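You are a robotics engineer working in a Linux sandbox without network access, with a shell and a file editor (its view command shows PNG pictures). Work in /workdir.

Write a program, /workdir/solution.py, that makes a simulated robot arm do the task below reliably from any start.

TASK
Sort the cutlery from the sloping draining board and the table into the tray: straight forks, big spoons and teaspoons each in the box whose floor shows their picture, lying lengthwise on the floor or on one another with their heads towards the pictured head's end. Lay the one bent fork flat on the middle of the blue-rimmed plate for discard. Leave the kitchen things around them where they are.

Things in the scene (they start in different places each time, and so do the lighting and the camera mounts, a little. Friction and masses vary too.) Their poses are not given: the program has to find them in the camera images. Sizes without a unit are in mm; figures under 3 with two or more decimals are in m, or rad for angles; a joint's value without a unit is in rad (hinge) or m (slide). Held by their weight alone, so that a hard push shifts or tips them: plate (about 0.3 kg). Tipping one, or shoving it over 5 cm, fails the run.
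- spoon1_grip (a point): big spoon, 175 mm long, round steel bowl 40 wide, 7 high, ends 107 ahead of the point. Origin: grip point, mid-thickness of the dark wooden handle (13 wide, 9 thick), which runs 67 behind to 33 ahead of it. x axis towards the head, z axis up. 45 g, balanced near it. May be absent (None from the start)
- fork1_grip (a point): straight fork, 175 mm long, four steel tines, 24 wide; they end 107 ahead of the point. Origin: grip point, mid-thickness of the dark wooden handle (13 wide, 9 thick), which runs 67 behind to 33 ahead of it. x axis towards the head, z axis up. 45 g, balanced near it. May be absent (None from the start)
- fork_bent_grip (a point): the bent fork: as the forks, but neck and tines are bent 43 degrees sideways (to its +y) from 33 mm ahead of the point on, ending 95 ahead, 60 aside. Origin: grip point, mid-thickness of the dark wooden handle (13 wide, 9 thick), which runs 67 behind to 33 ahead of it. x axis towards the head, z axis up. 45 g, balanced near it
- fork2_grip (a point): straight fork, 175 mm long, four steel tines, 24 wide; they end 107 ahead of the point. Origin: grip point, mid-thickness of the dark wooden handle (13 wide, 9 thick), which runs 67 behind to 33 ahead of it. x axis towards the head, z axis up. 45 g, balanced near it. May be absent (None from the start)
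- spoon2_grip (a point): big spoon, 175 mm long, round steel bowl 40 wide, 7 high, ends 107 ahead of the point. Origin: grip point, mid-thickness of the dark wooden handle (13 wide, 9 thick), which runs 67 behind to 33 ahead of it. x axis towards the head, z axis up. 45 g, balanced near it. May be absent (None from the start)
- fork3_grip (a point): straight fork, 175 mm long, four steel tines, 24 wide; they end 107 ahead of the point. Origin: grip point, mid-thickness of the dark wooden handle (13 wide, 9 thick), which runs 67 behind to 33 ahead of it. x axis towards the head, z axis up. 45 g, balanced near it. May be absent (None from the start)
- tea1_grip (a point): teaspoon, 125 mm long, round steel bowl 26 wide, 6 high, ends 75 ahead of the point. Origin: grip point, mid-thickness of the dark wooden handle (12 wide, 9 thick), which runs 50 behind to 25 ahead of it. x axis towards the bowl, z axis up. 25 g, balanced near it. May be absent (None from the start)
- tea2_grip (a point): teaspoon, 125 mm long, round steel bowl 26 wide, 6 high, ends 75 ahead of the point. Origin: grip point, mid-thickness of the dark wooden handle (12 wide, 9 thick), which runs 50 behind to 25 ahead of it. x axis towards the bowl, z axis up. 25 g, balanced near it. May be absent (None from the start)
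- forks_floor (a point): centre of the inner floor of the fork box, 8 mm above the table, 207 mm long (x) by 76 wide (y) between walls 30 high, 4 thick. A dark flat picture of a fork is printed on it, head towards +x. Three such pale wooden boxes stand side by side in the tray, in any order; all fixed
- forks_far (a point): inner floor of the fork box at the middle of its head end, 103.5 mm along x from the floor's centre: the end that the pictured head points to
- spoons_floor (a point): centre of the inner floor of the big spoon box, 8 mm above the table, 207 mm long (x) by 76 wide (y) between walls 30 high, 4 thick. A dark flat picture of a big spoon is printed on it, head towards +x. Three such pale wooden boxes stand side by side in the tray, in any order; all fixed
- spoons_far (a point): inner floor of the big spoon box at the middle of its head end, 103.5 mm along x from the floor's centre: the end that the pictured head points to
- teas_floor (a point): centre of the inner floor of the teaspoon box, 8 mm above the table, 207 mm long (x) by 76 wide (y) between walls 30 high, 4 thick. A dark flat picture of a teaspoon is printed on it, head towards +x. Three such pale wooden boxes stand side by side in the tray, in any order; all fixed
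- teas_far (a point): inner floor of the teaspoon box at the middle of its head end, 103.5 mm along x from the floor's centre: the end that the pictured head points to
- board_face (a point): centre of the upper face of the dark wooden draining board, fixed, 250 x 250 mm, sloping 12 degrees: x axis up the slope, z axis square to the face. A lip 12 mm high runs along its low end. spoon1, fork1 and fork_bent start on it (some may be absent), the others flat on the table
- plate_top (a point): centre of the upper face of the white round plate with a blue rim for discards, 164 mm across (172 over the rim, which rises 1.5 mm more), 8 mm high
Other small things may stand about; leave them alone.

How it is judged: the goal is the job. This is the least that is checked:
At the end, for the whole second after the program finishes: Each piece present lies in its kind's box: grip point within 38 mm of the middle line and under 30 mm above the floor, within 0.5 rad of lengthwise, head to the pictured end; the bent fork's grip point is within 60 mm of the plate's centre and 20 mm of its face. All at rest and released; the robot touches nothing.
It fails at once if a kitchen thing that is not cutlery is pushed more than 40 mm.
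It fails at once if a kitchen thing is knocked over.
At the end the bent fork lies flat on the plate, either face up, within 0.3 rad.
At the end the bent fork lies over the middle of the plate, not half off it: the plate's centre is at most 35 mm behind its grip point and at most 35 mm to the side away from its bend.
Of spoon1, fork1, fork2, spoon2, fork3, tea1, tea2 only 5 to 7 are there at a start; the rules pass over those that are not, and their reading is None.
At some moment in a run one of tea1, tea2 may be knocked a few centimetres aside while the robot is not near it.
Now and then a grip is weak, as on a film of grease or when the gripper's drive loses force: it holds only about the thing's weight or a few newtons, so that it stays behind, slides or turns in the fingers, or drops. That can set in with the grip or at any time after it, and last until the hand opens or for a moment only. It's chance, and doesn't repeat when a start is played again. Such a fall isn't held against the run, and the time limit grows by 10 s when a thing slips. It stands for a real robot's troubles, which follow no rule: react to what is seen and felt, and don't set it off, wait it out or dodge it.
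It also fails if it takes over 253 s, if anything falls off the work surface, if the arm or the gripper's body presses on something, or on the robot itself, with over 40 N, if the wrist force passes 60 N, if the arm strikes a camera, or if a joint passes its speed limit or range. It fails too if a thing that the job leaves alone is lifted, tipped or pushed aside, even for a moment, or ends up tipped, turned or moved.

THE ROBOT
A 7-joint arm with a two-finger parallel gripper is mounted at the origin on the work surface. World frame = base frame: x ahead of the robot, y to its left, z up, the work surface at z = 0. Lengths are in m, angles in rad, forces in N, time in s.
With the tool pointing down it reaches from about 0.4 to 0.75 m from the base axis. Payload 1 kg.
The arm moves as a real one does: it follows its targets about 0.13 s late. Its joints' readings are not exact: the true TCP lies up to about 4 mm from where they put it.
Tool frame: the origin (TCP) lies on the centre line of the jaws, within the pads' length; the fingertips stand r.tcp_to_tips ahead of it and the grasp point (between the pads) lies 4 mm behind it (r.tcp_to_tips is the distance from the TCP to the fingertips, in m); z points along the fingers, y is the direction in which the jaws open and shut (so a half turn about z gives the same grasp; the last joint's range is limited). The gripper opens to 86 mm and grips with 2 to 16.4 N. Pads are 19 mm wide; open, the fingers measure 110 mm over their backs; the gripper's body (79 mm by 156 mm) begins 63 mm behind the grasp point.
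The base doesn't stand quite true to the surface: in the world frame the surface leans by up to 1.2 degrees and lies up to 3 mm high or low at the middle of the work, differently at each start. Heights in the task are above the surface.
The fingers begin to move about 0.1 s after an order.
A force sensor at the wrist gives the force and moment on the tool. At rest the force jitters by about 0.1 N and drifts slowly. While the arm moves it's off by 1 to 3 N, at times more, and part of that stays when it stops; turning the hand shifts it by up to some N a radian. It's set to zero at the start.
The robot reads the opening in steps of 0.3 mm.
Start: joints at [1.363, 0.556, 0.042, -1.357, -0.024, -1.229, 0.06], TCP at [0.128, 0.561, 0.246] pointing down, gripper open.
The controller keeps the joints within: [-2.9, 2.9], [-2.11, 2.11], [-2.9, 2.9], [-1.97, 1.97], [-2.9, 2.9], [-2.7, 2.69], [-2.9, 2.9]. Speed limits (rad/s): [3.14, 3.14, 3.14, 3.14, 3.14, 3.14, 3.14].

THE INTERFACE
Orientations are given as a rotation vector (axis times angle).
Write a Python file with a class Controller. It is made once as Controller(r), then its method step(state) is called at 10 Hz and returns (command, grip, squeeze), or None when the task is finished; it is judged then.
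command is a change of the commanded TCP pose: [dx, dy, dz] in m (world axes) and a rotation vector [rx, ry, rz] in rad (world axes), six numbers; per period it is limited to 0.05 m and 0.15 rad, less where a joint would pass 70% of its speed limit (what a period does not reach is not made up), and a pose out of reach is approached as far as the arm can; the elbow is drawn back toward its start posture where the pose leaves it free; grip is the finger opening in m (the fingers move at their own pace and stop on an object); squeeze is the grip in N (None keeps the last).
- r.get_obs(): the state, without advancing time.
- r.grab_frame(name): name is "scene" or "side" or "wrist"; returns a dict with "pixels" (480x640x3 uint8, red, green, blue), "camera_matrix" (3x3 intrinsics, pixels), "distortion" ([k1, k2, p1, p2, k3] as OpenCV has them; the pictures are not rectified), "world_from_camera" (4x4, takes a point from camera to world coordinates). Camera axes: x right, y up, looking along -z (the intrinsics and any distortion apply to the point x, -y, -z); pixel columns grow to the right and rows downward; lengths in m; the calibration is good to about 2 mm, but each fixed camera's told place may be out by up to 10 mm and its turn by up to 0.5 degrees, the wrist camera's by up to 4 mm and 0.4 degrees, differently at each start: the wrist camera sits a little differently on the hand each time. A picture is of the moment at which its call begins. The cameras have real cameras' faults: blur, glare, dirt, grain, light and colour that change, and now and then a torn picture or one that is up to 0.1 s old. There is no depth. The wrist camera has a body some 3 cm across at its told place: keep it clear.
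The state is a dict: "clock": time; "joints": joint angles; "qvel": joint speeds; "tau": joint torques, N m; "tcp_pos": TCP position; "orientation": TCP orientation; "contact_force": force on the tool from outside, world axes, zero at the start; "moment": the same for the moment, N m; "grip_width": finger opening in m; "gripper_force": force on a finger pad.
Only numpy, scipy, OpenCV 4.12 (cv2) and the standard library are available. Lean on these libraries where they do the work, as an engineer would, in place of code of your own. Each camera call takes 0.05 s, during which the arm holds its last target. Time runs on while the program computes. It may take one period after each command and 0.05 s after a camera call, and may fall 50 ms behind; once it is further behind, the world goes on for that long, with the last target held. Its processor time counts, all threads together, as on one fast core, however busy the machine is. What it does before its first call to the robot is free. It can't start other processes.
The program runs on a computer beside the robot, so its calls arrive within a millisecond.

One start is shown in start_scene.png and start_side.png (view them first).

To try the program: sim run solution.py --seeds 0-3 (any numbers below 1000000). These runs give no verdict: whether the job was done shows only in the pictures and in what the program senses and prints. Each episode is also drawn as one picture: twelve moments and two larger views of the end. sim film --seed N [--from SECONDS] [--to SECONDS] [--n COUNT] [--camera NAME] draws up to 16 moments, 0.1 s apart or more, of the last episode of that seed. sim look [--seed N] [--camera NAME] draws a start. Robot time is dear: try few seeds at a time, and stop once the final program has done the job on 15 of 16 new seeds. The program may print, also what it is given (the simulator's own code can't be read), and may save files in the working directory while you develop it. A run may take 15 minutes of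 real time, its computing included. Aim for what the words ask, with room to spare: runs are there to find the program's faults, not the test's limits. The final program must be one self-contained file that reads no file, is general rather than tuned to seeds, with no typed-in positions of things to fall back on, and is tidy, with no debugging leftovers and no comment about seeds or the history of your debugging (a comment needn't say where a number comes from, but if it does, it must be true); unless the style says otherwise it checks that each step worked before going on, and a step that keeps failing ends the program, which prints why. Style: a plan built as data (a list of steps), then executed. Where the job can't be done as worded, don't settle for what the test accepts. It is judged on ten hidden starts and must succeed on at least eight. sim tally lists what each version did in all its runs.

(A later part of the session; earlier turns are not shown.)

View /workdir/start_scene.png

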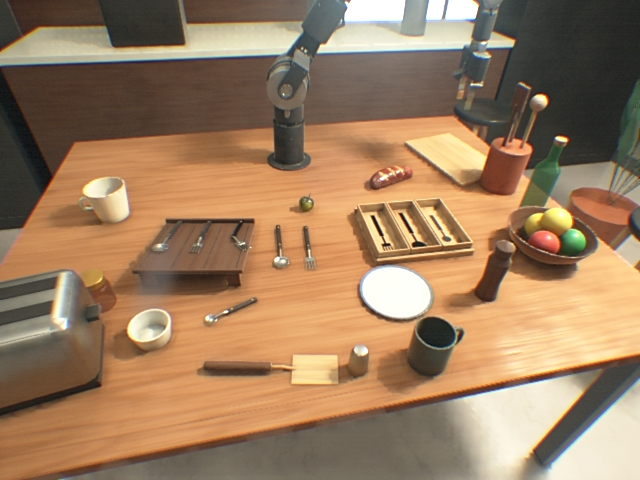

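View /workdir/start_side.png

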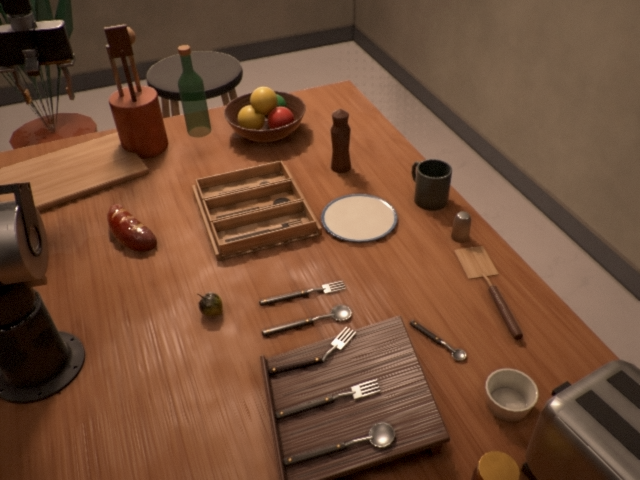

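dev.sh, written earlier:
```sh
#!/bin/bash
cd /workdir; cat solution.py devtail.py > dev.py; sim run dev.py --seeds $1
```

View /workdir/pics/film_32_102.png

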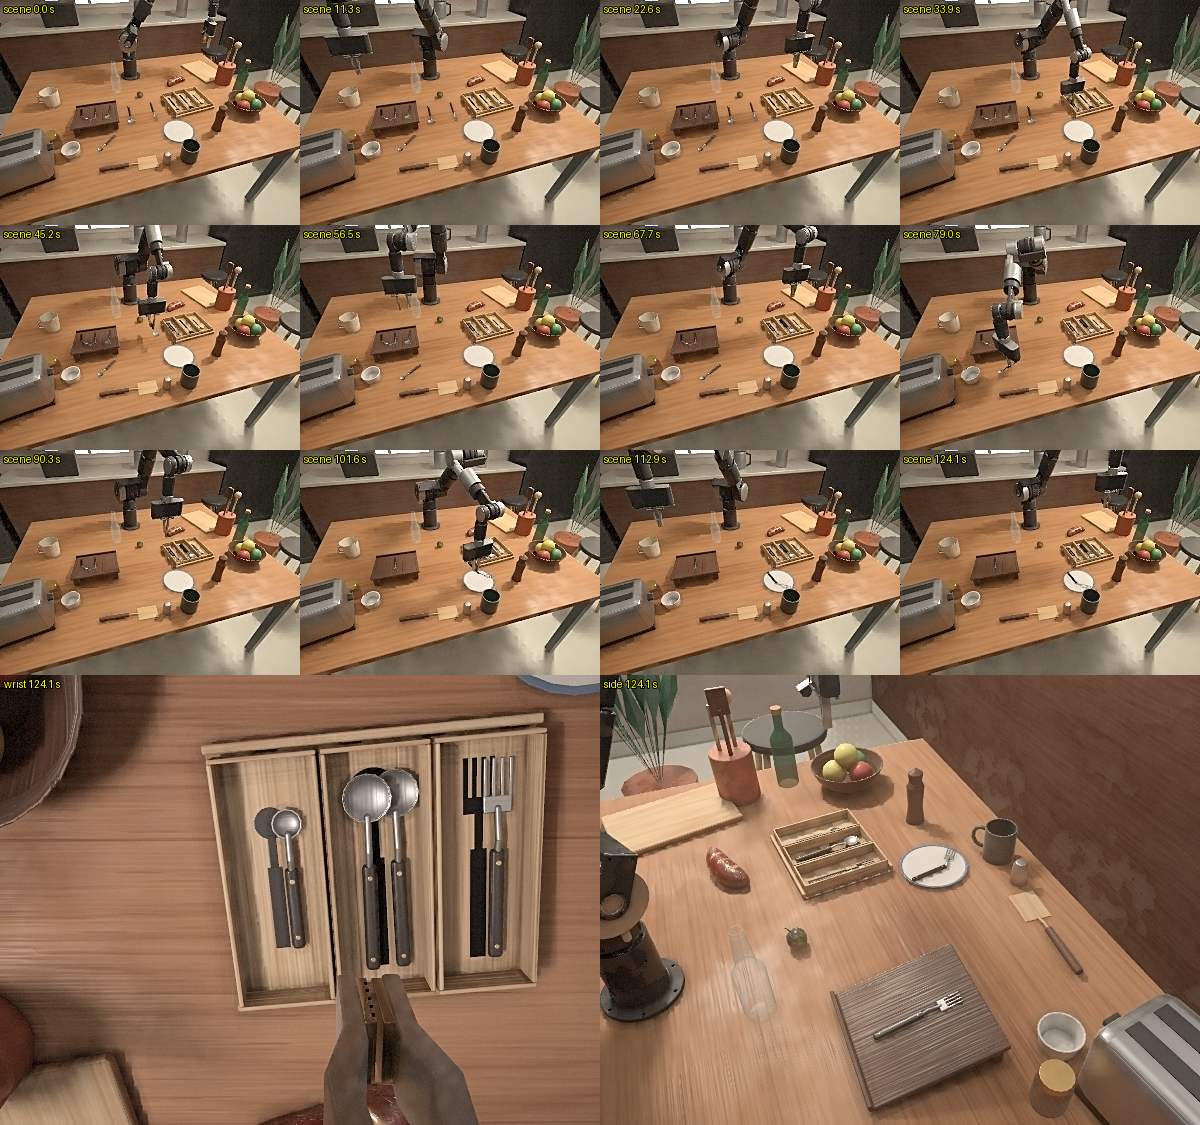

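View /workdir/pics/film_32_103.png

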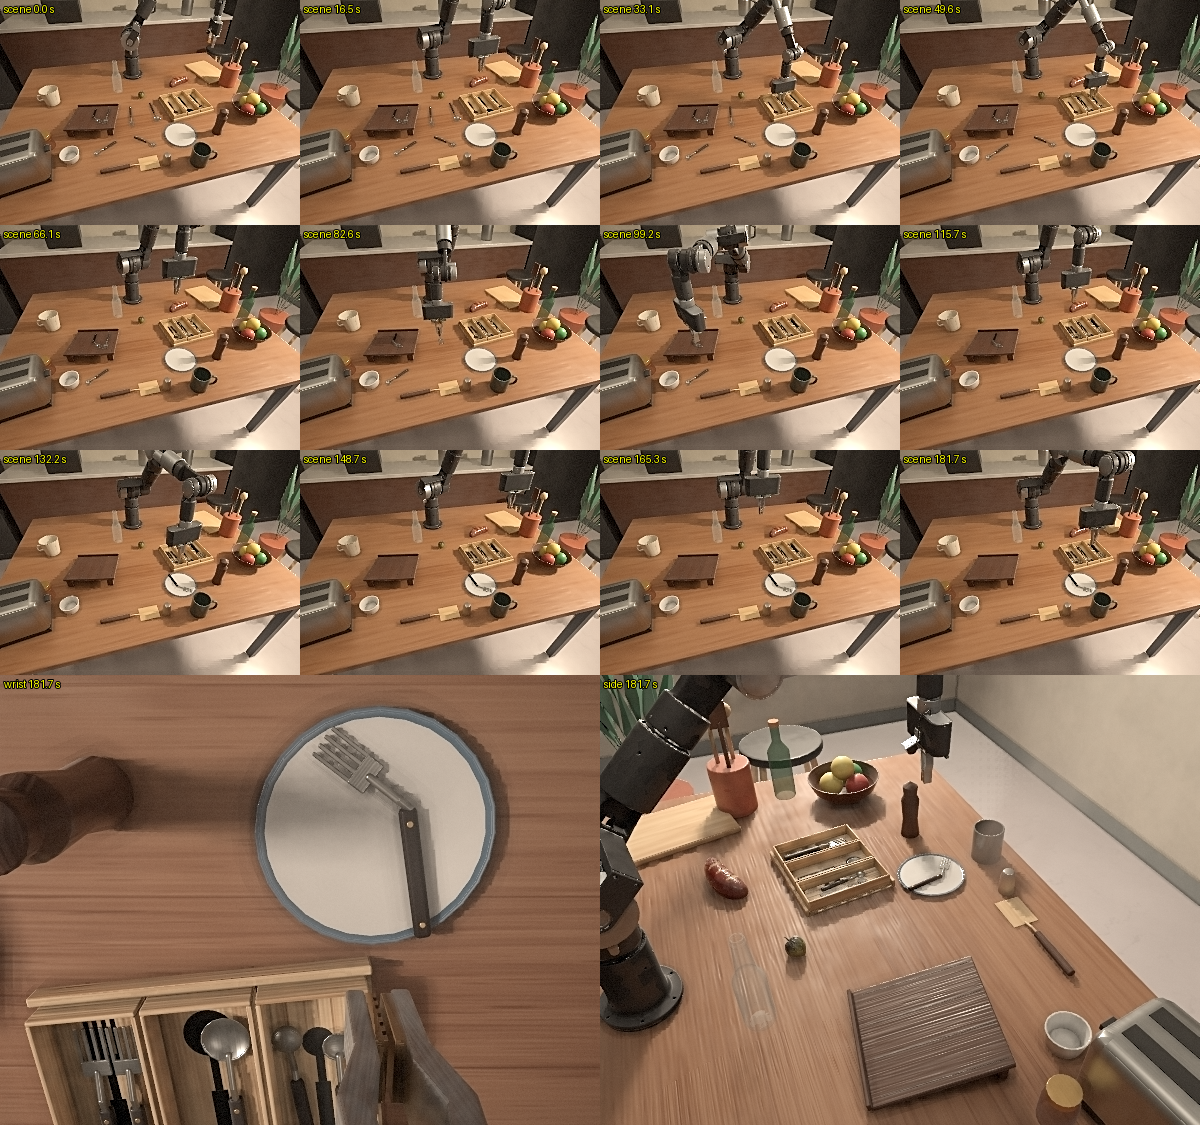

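```bash
cd /workdir && cat dev.sh devtail.py pk2.py; ls data; cat t8.py; cat t9.py; ./dev.sh 102 2>&1 | tail -40
```

```bash
cd /workdir && sim film --seed 103 --from 59.5 --to 65.5 --n 16 --camera wrist
```

```text
#!/bin/bash
cd /workdir; cat solution.py devtail.py > dev.py; sim run dev.py --seeds $1

import pickle,os,zlib,time
np.set_printoptions(suppress=True,linewidth=200)
_C=Controller; _V=View; _FR=[]; _CTX=['']
class View(_V):
    def __init__(s,p,f,st):
        super().__init__(p,f,st); _FR.append(dict(f,pixels=cv2.imencode('.jpg',p,[cv2.IMWRITE_JPEG_QUALITY,98,cv2.IMWRITE_JPEG_SAMPLING_FACTOR,cv2.IMWRITE_JPEG_SAMPLING_FACTOR_444])[1],st=st,ctx=_CTX[0]))
class Inj:
    def __init__(s,seed): s.rng=np.random.default_rng(seed+int(open('inject.txt').read())); s.prev=''; s.y=None; s.n=0; s.left=2; s.skip=False
    def __call__(s,c,st,out):
        if _CTX[0]=='carry' and s.prev!='carry':
            p=c.commands.gi_frame.f_locals['step'].piece; yd=c.destination(p)[1]; s.y=None
            if not s.skip and s.left and s.rng.random()<.5 and st['tcp_pos'][1]<.1: s.y=s.rng.uniform(0.08,max(.1,yd-.03)); s.skip=True; s.left-=1
            else: s.skip=False
        s.prev=_CTX[0]
        if _CTX[0]=='carry' and s.y is not None and st['tcp_pos'][1]>s.y-.04: s.n=2; s.y=None; print('   INJECT',st['clock'],st['tcp_pos'].round(3))
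        if s.n: s.n-=1; return (out[0],.024,out[2])
        return out
class Controller(_C):
    def __init__(s,r):
        super().__init__(r); s.log=[]; s.saved=0
        s.tag='%04x'%(zlib.crc32(r.grab_frame('scene')['world_from_camera'].tobytes())&0xffff); print('tag',s.tag)
        s.inject=Inj(int(s.tag,16)) if os.path.exists('inject.txt') else None
    def step(s,st):
        c=super().step(st)
        g=s.commands.gi_frame
        if g is not None and 'step' in g.f_locals: _CTX[0]=g.f_locals['step'].action
        if s.inject and c is not None: c=s.inject(s,st,c)
        s.log.append(dict(st,ctx=_CTX[0],cmd=s.arm.pose))
        if _FR:
            with open(f'data/r_{s.tag}.stream','ab' if s.saved else 'wb') as o:
                pickle.dump((_FR[s.saved:],s.log),o)
            s.saved=max(len(_FR),1); s.log=[]
        return c
from t4 import *
ims=[]
for a in sys.argv[1:]:
    tag,ts=a.split(':'); fr,mk,row,boxes,plate=scene(tag)
    for t in ts.split(','):
        f=min(fr,key=lambda f:abs(f['st']['clock']-float(t))); v=mk(f); v.allow_for(plate,row); ps=V.detect(v)
        im=draw(f,v,ps,V.handle_candidates(v,V.WOOD)); cv2.putText(im,'%s %s %.1f'%(tag,f['ctx'],f['st']['clock']),(5,20),0,.7,(255,255,255),2); ims.append(im)
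        print(tag,t,[(p.kind,V.part_scores([v],p.shape.outline,p.pose)[0].astype(float).round(2).tolist()) for p in ps])
cv2.imwrite('m.png',mont(ims))
c0.pkl
c1.pkl
c2.pkl
c3.pkl
e0.pkl
kin.npy
p.pkl
p_scene.png
p_side.png
p_wrist.png
r_14df.stream
r_17ad.stream
r_17d2.stream
r_3cdd.stream
r_3d9f.stream
r_7f4a.stream
r_7fc3.stream
r_9692.stream
r_c682.stream
r_ce39.stream
r_ce87.stream
r_e054.stream
r_e72c.stream
from t4 import *
np.set_printoptions(suppress=True,precision=3)
ims=[]
for tag,t,k in (('17ad',174.2,2),('e72c',107.1,1),('e72c',189.6,1),('3cdd',107.1,1),('3cdd',118,1),('3cdd',169,2),('e72c',88.7,1),('3cdd',88.6,1),('3cdd',150.9,2)):
    fr,mk,row,boxes,plate=scene(tag); i=int(np.argmin([abs(f['st']['clock']-t) for f in fr])); vs=[mk(fr[i+1]),mk(fr[i])]
    for v in vs: v.allow_for(plate,row)
    t0=time.process_time()
    ps=V.detect(vs[0],hints=[p for b in boxes.values() for p in V.likely_poses_in(vs[0],b,V.CUTLERY[k])],leaning=True)
    t1=time.process_time()
    tr=[V.triangulated(vs,p) for p in ps if p.kind==V.CUTLERY[k].kind]
    print(tag,t,'%.2f %.2f'%(t1-t0,time.process_time()-t1),[(p.kind,round(float(p.score),2)) for p in ps]); print('    ',[(p.pose,round(float(p.score),2)) for p in tr])
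    ims.append(draw(fr[i+1],vs[0],tr))
cv2.imwrite('m.png',mont(ims))
from t4 import *
import glob
from scipy.spatial.transform import Rotation as R
from multiprocessing import Pool
def go(fn):
    tag=fn[7:11]; fr,mk,row,boxes,plate=scene(tag); out=[]
    for f in fr:
        if f['ctx']!='inspect': continue
        v=mk(f); v.allow_for(plate,row); x=R.from_rotvec(f['st']['orientation']).apply([1,0,0])
        g=V.shifted(np.r_[f['st']['tcp_pos'][:2],plate[2]+.0045,np.arctan2(x[1],x[0]),0],-.015)
        ps=V.detect(v,near=g,hints=[g]); own=[p for p in ps if V.distance(p.pose,g)<.03]
        out.append('/'.join('%s%.2f'%(p.kind[0],p.score) for p in own[:2]) or 'NONE')
    return tag,out
for r in Pool(4).map(go,glob.glob('data/r_*.stream')): print(r[0],*r[1])
seed 102: ran (208.57 s, 36.72 s of it while the program computed)
  peaks (forces smoothed over 0.04 s; joint_speed as a share of its limit): {'wrist_N': 17.47, 'joint_speed': 0.37}
  printed:
    tag be7e
      17.9 s  fork box at [0.475 0.19  0.006], heading 0.09
      17.9 s  spoon box at [0.469 0.276 0.006], heading 0.09
      17.9 s  teaspoon box at [0.461 0.362 0.006], heading 0.09
      17.9 s  plate at [0.697 0.127 0.006]
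      19.0 s  spoon seen at [ 0.467 -0.1  ], fit 0.96
      19.0 s  fork seen at [0.471 0.042], fit 0.96
      19.0 s  teaspoon seen at [ 0.667 -0.244], fit 0.84
      19.0 s  bent fork seen at [ 0.452 -0.374], fit 0.65
      19.0 s  spoon seen at [ 0.449 -0.212], fit 0.60
      19.0 s  fork seen at [ 0.448 -0.301], fit 0.55
      19.0 s  spoon seen at [ 0.464 -0.204], fit 0.53
      22.9 s  board at [ 0.476 -0.294  0.03 ], heading -0.02
      25.0 s  fork located at [ 0.471  0.044 -0.003], fit 0.98
      29.3 s  carry fork failed: it slipped out of the fingers
      33.0 s  fork seen at [0.465 0.048], fit 0.97
      36.3 s  fork located at [ 0.467  0.047 -0.003], fit 0.98
      48.1 s  fork put away
      50.9 s  spoon located at [ 0.468 -0.099  0.001], fit 0.94
      63.1 s  spoon put away
      69.9 s  teaspoon located at [ 0.698 -0.228 -0.007], fit 0.89
      84.3 s  teaspoon put away
      88.1 s  spoon located at [ 0.461 -0.216  0.037], fit 0.70
      92.8 s  carry spoon failed: it slipped out of the fingers
     119.3 s  no spoon there on a closer look
     121.6 s  fork located at [ 0.45  -0.303  0.026], fit 0.52
     134.9 s  fork put away
     140.0 s  bent fork located at [ 0.448 -0.373  0.03 ], fit 0.63
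     153.1 s  bent fork put away
     165.0 s  spoon seen at [ 0.461 -0.217], fit 0.79
     174.9 s  spoon located at [ 0.456 -0.214  0.035], fit 0.69
     187.4 s  spoon put away
     200.7 s  finished; put away: {'fork': 2, 'spoon': 2, 'teaspoon': 1, 'bent fork': 1}; dropped and not seen again: ['spoon']
seed 102 drawn, picture: /workdir/pics/film_33_102.png
1 run
```

```text
picture: /workdir/pics/part_2_103.png
```

View /workdir/pics/part_2_103.png

```bash
cd /workdir && cat t4.py; cat pk.py; python3 pk2.py be7e:9,10.5,88,97,119,121.5
```

View /workdir/m.png

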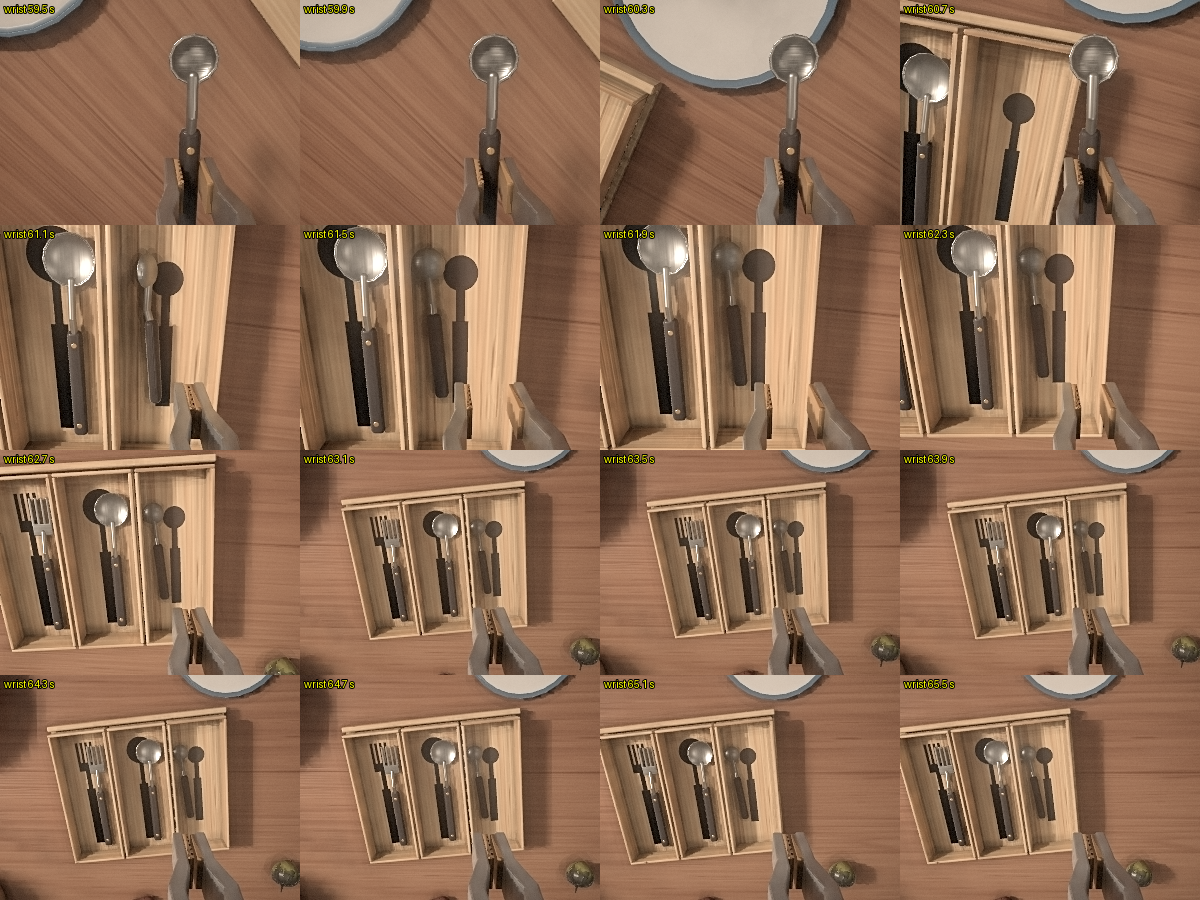

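```text
from tv import *
def scene(tag):
    fr=ld.load(tag)[0]; mk=lambda f:V.View(f['pixels'],f,f['st'])
    tv=[mk(f) for f in fr if f['ctx']=='measure_tray'][::-1]
    sv=[mk(f) for f in fr if f['st']['clock']<15.5]
    row=V.row_of_three([V.triangulated(tv[:2],p) for p in V.detect(tv[0],V.PICTURES)])
    boxes={p.kind:V.level(p.middle,row[1].middle[2]) for p in row}
    return fr,mk,row,boxes,V.find_plate(sv,row[1].middle[2])[0]
if __name__=='__main__':
  ims=[]
  for tag,ts in (('9692',[51.1,69.4]),('14df',[36.1,52.1,102.8,152.4,169.4]),('e054',[35.8,187.5,204.8]),('ce87',[105.5,122.8])):
    fr,mk,row,boxes,plate=scene(tag)
    for t in ts:
        f=min(fr,key=lambda f:abs(f['st']['clock']-t)); v=mk(f); v.allow_for(plate,row)
        t0=time.process_time()
        h=[p for k,sh in zip(boxes,[0]*3) for s in V.CUTLERY[:3] if s.kind==k for p in V.likely_poses_in(v,boxes[k],s)]
        t1=time.process_time()
        ps=V.detect(v,hints=h); ims.append(draw(f,v,ps)); print(tag,t,'%.2f %.2f'%(t1-t0,time.process_time()-t1),[(p.kind,round(float(p.score),2)) for p in ps])
  cv2.imwrite('m.png',mont(ims))
from ld import *
ims=[]
for a in sys.argv[1:]:
    tag,ts=a.split(':'); fr=load(tag)[0]
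    for t in ts.split(','): ims.append(label(min(fr,key=lambda f:abs(f['st']['clock']-float(t)))))
cv2.imwrite('m.png',cv2.resize(mont(ims,4),None,fx=.75,fy=.75,interpolation=cv2.INTER_AREA))
be7e 9 [('spoon', [1.38, 1.09, 0.96]), ('fork', [1.32, 0.84, 0.92]), ('fork', [1.08, 0.55, 0.98]), ('spoon', [0.59, 0.54, 0.93])]
be7e 10.5 [('spoon', [1.28, 1.1, 0.91]), ('spoon', [0.94, 0.61, 0.94]), ('bent fork', [1.31, 0.51, 0.99]), ('fork', [1.15, 0.51, 0.98]), ('spoon', [0.41, 0.41, 0.56])]
be7e 88 [('spoon', [1.2, 0.82, 0.96]), ('bent fork', [1.32, 0.66, 1.0]), ('fork', [0.97, 0.48, 0.97])]
be7e 97 [('spoon', [1.18, 0.77, 0.94]), ('bent fork', [1.32, 0.59, 1.0])]
be7e 119 [('spoon', [0.56, 0.46, 1.0])]
be7e 121.5 [('bent fork', [1.27, 0.65, 0.99]), ('fork', [0.98, 0.48, 0.99])]
```

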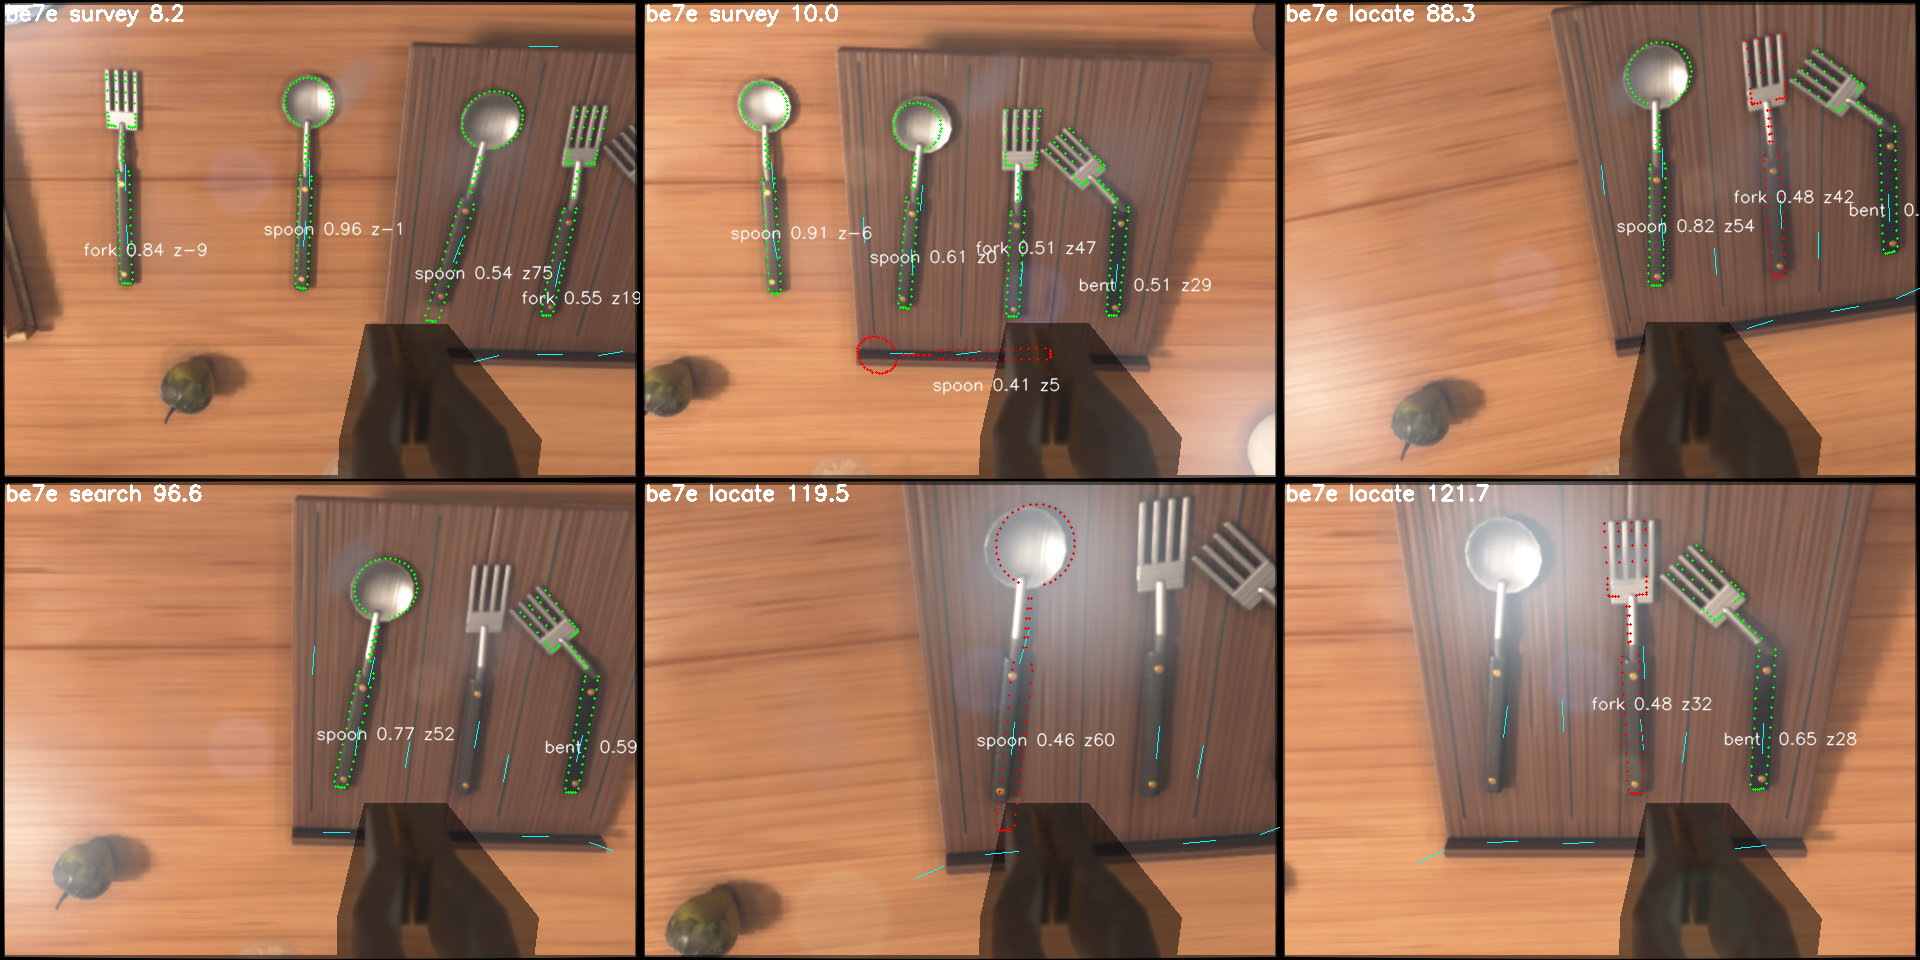

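```bash
cd /workdir && cat tv.py ld.py | head -60; cat > t10.py <<'E'
from t4 import *
import glob
from multiprocessing import Pool
def go(fn):
    tag=fn[7:11]; fr=ld.load(tag)[0]; mk=lambda f:V.View(f['pixels'],f,f['st'])
    out=[]
    fs=[f for f in fr if (f['st']['clock']<15.5 and f['ctx']=='survey' and -.45<f['st']['tcp_pos'][1]<-.2 and f['st']['tcp_pos'][0]<.6) or (f['ctx']=='locate' and f['st']['tcp_pos'][1]<-.18 and f['st']['tcp_pos'][0]<.56)]
    for k in (0,.5,1,1.5):
        sc=[];fp=[]
        for f in fs[:8]:
            v=mk(f); v.cues[...,V.STEEL]-=k*v.cues[...,V.SHADE]
            for p in V.detect(v):
                if p.pose[1]<-.17 and p.pose[0]<.56: sc.append(p.kind[0]+'%d'%(100*p.score))
        out.append(' k=%.1f '%k+' '.join(sorted(sc)))
    return tag,out
for r in Pool(4).map(go,glob.glob('data/r_*.stream')): print(r[0]); print('\n'.join(r[1]))
E
python3 t10.py
```

```text
import sys,time,pickle,importlib,cv2,numpy as np
from mont import mont
import solution as V, ld
cv2.setNumThreads(1)
def draw(f,v,ps,bars=()):
    im=cv2.undistort(f['pixels'],f['camera_matrix'],f['distortion'])[...,::-1].copy()
    im[np.isnan(v.cues[...,0])]//=2
    P=v.pixels_of
    for b in bars:
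        u=P(np.array([V.shifted(b,-.01)[:3],V.shifted(b,.01)[:3]])).astype(int); cv2.line(im,tuple(u[0]),tuple(u[1]),(255,255,0),1)
    for p in ps:
        for u in P(V.world(p.pose,p.shape.body)): cv2.circle(im,tuple(np.int32(u.round())),1,(0,255,0) if p.score>V.SEEN else (0,0,255),-1)
        u=P(p.pose[None,:3])[0].astype(int); cv2.putText(im,'%s %.2f z%d'%(p.kind[:5],p.score,p.pose[2]*1e3),(u[0]-40,u[1]+int(p.pose[1]*1e3)%60),0,.55,(255,255,255),1,cv2.LINE_AA)
    return im
def frames(a):
    n,idx=a.split(':')
    if len(n)==2:
        fr=pickle.load(open(f'data/{n}.pkl','rb'))[0]; return [fr[i] for i in eval(idx+',')]
    return [f for f in ld.load(n)[0] if eval(idx,dict(c=f['ctx'],t=f['st']['clock']))]
if __name__=='__main__':
    ims=[]
    for a in sys.argv[1:]:
        for f in frames(a):
            t=time.process_time(); v=V.View(f['pixels'],f,f['st']); b=V.handle_candidates(v,V.WOOD); t2=time.process_time(); ps=V.detect(v); t3=time.process_time()
            print(a[:4],round(f['st']['clock'],1),len(b),'%.2f'%(t3-t2),[(p.kind,round(float(p.score),2),V.part_scores([v],p.shape.outline,p.pose)[0].round(1).tolist()) for p in ps])
            ims.append(draw(f,v,ps,b))
    cv2.imwrite('m.png',mont(ims))
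import pickle,numpy as np,cv2,sys
from mont import mont
def load(tag):
    fr=[];log=[]
    with open(f'data/r_{tag}.stream','rb') as f:
        while 1:
            try:a,b=pickle.load(f)
            except (EOFError,pickle.UnpicklingError):break
            fr+=a;log+=b
    for f in fr:
        if f['pixels'].ndim<3: f['pixels']=cv2.imdecode(f['pixels'],1)
    return fr,log
def label(f):
    im=f['pixels'][...,::-1].copy(); cv2.putText(im,'%s %.1f'%(f['ctx'],f['st']['clock']),(5,20),0,.7,(255,255,255),2); return im
if __name__=='__main__':
    fr,log=load(sys.argv[1])
    sel=[f for f in fr if eval(sys.argv[2],dict(c=f['ctx'],t=f['st']['clock']))]
    m=mont([label(f) for f in sel],4); cv2.imwrite('m.png',cv2.resize(m,None,fx=.75,fy=.75,interpolation=cv2.INTER_AREA))
17d2
 k=0.0 b74 b99 b99 b99 b99 f99 f99 f99 f99 f99 s42 s99 s99 s99 t46 t47 t51
 k=0.5 b74 b88 b99 b99 b99 f99 f99 f99 f99 f99 s99 s99 s99 t48
 k=1.0 b74 b88 b99 b99 b99 f99 f99 f99 f99 f99 s98 s99 s99 t50
 k=1.5 b74 b88 b99 b99 b99 f99 f99 f99 f99 f99 s99 s99 s99 t42
7f4a
 k=0.0 b99 b99 b99 f99 f99 f99 f99 f99 s99 s99 s99 s99 s99
 k=0.5 b99 b99 b99 f99 f99 f99 f99 f99 s93 s99 s99 s99 s99
 k=1.0 b99 b99 b99 f99 f99 f99 f99 f99 s91 s97 s98 s99 s99
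 k=1.5 b99 b99 b99 f99 f99 f99 f99 f99 s95 s99 s99 s99 s99
9692
 k=0.0 b83 b84 b99 b99 b99 b99 f40 f55 f99 f99 f99 f99 s97 s98 s98
 k=0.5 b84 b99 b99 b99 b99 b99 f55 f99 f99 f99 f99 s40 s97 s98 s98
 k=1.0 b84 b99 b99 b99 b99 b99 f46 f99 f99 f99 f99 s45 s97 s97 s98
 k=1.5 b69 b99 b99 b99 b99 b99 f46 f99 f99 f99 f99 s46 s84 s97 s98
7fc3
 k=0.0 b81 b99 b99 b99 b99 f98 f99 f99
 k=0.5 b81 b90 b99 b99 b99 f99 f99 f99
 k=1.0 b81 b91 b99 b99 b99 f99 f99 f99
 k=1.5 b87 b93 b99 b99 b99 f99 f99 f99 t41
be7e
 k=0.0 b50 b59 b63 b64 b66 b66 f47 f47 f50 s40 s40 s46 s60 s81
 k=0.5 b51 b78 b85 b85 b85 b86 b95 f46 f59 f97 f99 s42 s49 s56 s60 s97
 k=1.0 b99 b99 b99 b99 b99 b99 b99 f73 f78 f86 f91 f95 s54 s75 s97 t49
 k=1.5 b80 b99 b99 b99 b99 b99 b99 f90 f95 f97 f99 f99 s54 s96 s97 t49
ce39
 k=0.0 b99 b99 b99 f75 f88 f97 f99 f99 s41 s79 s99 s99 s99
 k=0.5 b99 b99 b99 f98 f99 f99 f99 f99 s81 s86 s99 s99
 k=1.0 b99 b99 b99 f98 f99 f99 f99 f99 s43 s93 s98 s99 s99
 k=1.5 b99 b99 b99 f98 f99 f99 f99 f99 s40 s48 s98 s98 s99 s99
e72c
 k=0.0 b99 b99 f98 f99 f99 f99 f99 s49 s99 s99 s99 s99 t44
 k=0.5 b70 b99 b99 f58 f99 f99 f99 f99 s49 s99 s99 s99 s99 t42 t43 t43
 k=1.0 b87 b96 b99 f44 f60 f99 f99 f99 s40 s42 s54 s99 s99 s99 s99 t40 t42 t44 t50
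 k=1.5 b84 b96 b99 f45 f51 f80 f99 f99 s44 s99 s99 s99 s99 t43 t46 t53 t58
14df
 k=0.0 b69 b99 b99 b99 b99 b99 b99 f99 f99 f99 s99 s99 s99 s99 s99
 k=0.5 b75 b99 b99 b99 b99 b99 b99 f99 f99 f99 s99 s99 s99 s99 s99
 k=1.0 b71 b99 b99 b99 b99 b99 b99 f99 f99 f99 s99 s99 s99 s99 s99
 k=1.5 b76 b99 b99 b99 b99 b99 b99 f99 f99 f99 s90 s91 s99 s99 s99
c682
 k=0.0 b99 b99 b99 f99 f99 f99 f99
 k=0.5 b99 b99 b99 f99 f99 f99 f99
 k=1.0 b99 b99 b99 f99 f99 f99 f99
 k=1.5 b99 b99 b99 f99 f99 f99 f99
ce87
 k=0.0 b86 b99 b99 b99 b99 f99 f99 f99 f99
 k=0.5 b88 b99 b99 b99 b99 f99 f99 f99 f99
 k=1.0 b87 b99 b99 b99 b99 f99 f99 f99 f99
 k=1.5 b89 b99 b99 b99 b99 f89 f99 f99 f99
3d9f
 k=0.0 b99 b99 b99 b99 f50 f58 f59 f98 s98 s98
 k=0.5 b99 b99 b99 b99 f51 f59 f99 f99 s97 s98
 k=1.0 b91 b99 b99 b99 f51 f61 f99 f99 s97 s98
 k=1.5 b99 b99 b99 b99 f51 f61 f99 f99 s92 s99
17ad
 k=0.0 b99 b99 b99 b99 b99 f99 f99 f99 f99 f99 s99 s99 s99
 k=0.5 b75 b99 b99 b99 b99 f99 f99 f99 f99 f99 s99 s99 s99 t45
 k=1.0 b74 b99 b99 b99 b99 f40 f99 f99 f99 f99 f99 s99 s99 s99 t44
 k=1.5 b91 b99 b99 b99 b99 f99 f99 f99 f99 f99 s94 s99 s99 t40
3cdd
 k=0.0 b99 b99 b99 b99 b99 f97 f98 f98 f99 f99 s84 s97 s98
 k=0.5 b66 b99 b99 b99 b99 f97 f98 f98 f99 f99 s87 s90 s98
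 k=1.0 b87 b96 b99 b99 b99 f97 f98 f98 f99 f99 s40 s91 s94 s98
 k=1.5 b46 b95 b99 b99 b99 b99 f97 f98 f98 f99 f99 s42 s94 s95 s98
e054
 k=0.0 b84 b99 b99 b99 b99 b99 b99 b99 f99 f99 f99 f99 s83 s97 s99
 k=0.5 b87 b99 b99 b99 b99 b99 b99 b99 f99 f99 f99 f99 s85 s97 s99
 k=1.0 b87 b99 b99 b99 b99 b99 b99 b99 f99 f99 f99 f99 s89 s90 s99
 k=1.5 b82 b99 b99 b99 b99 b99 b99 b99 f99 f99 f99 f99 s85 s96 s97
```

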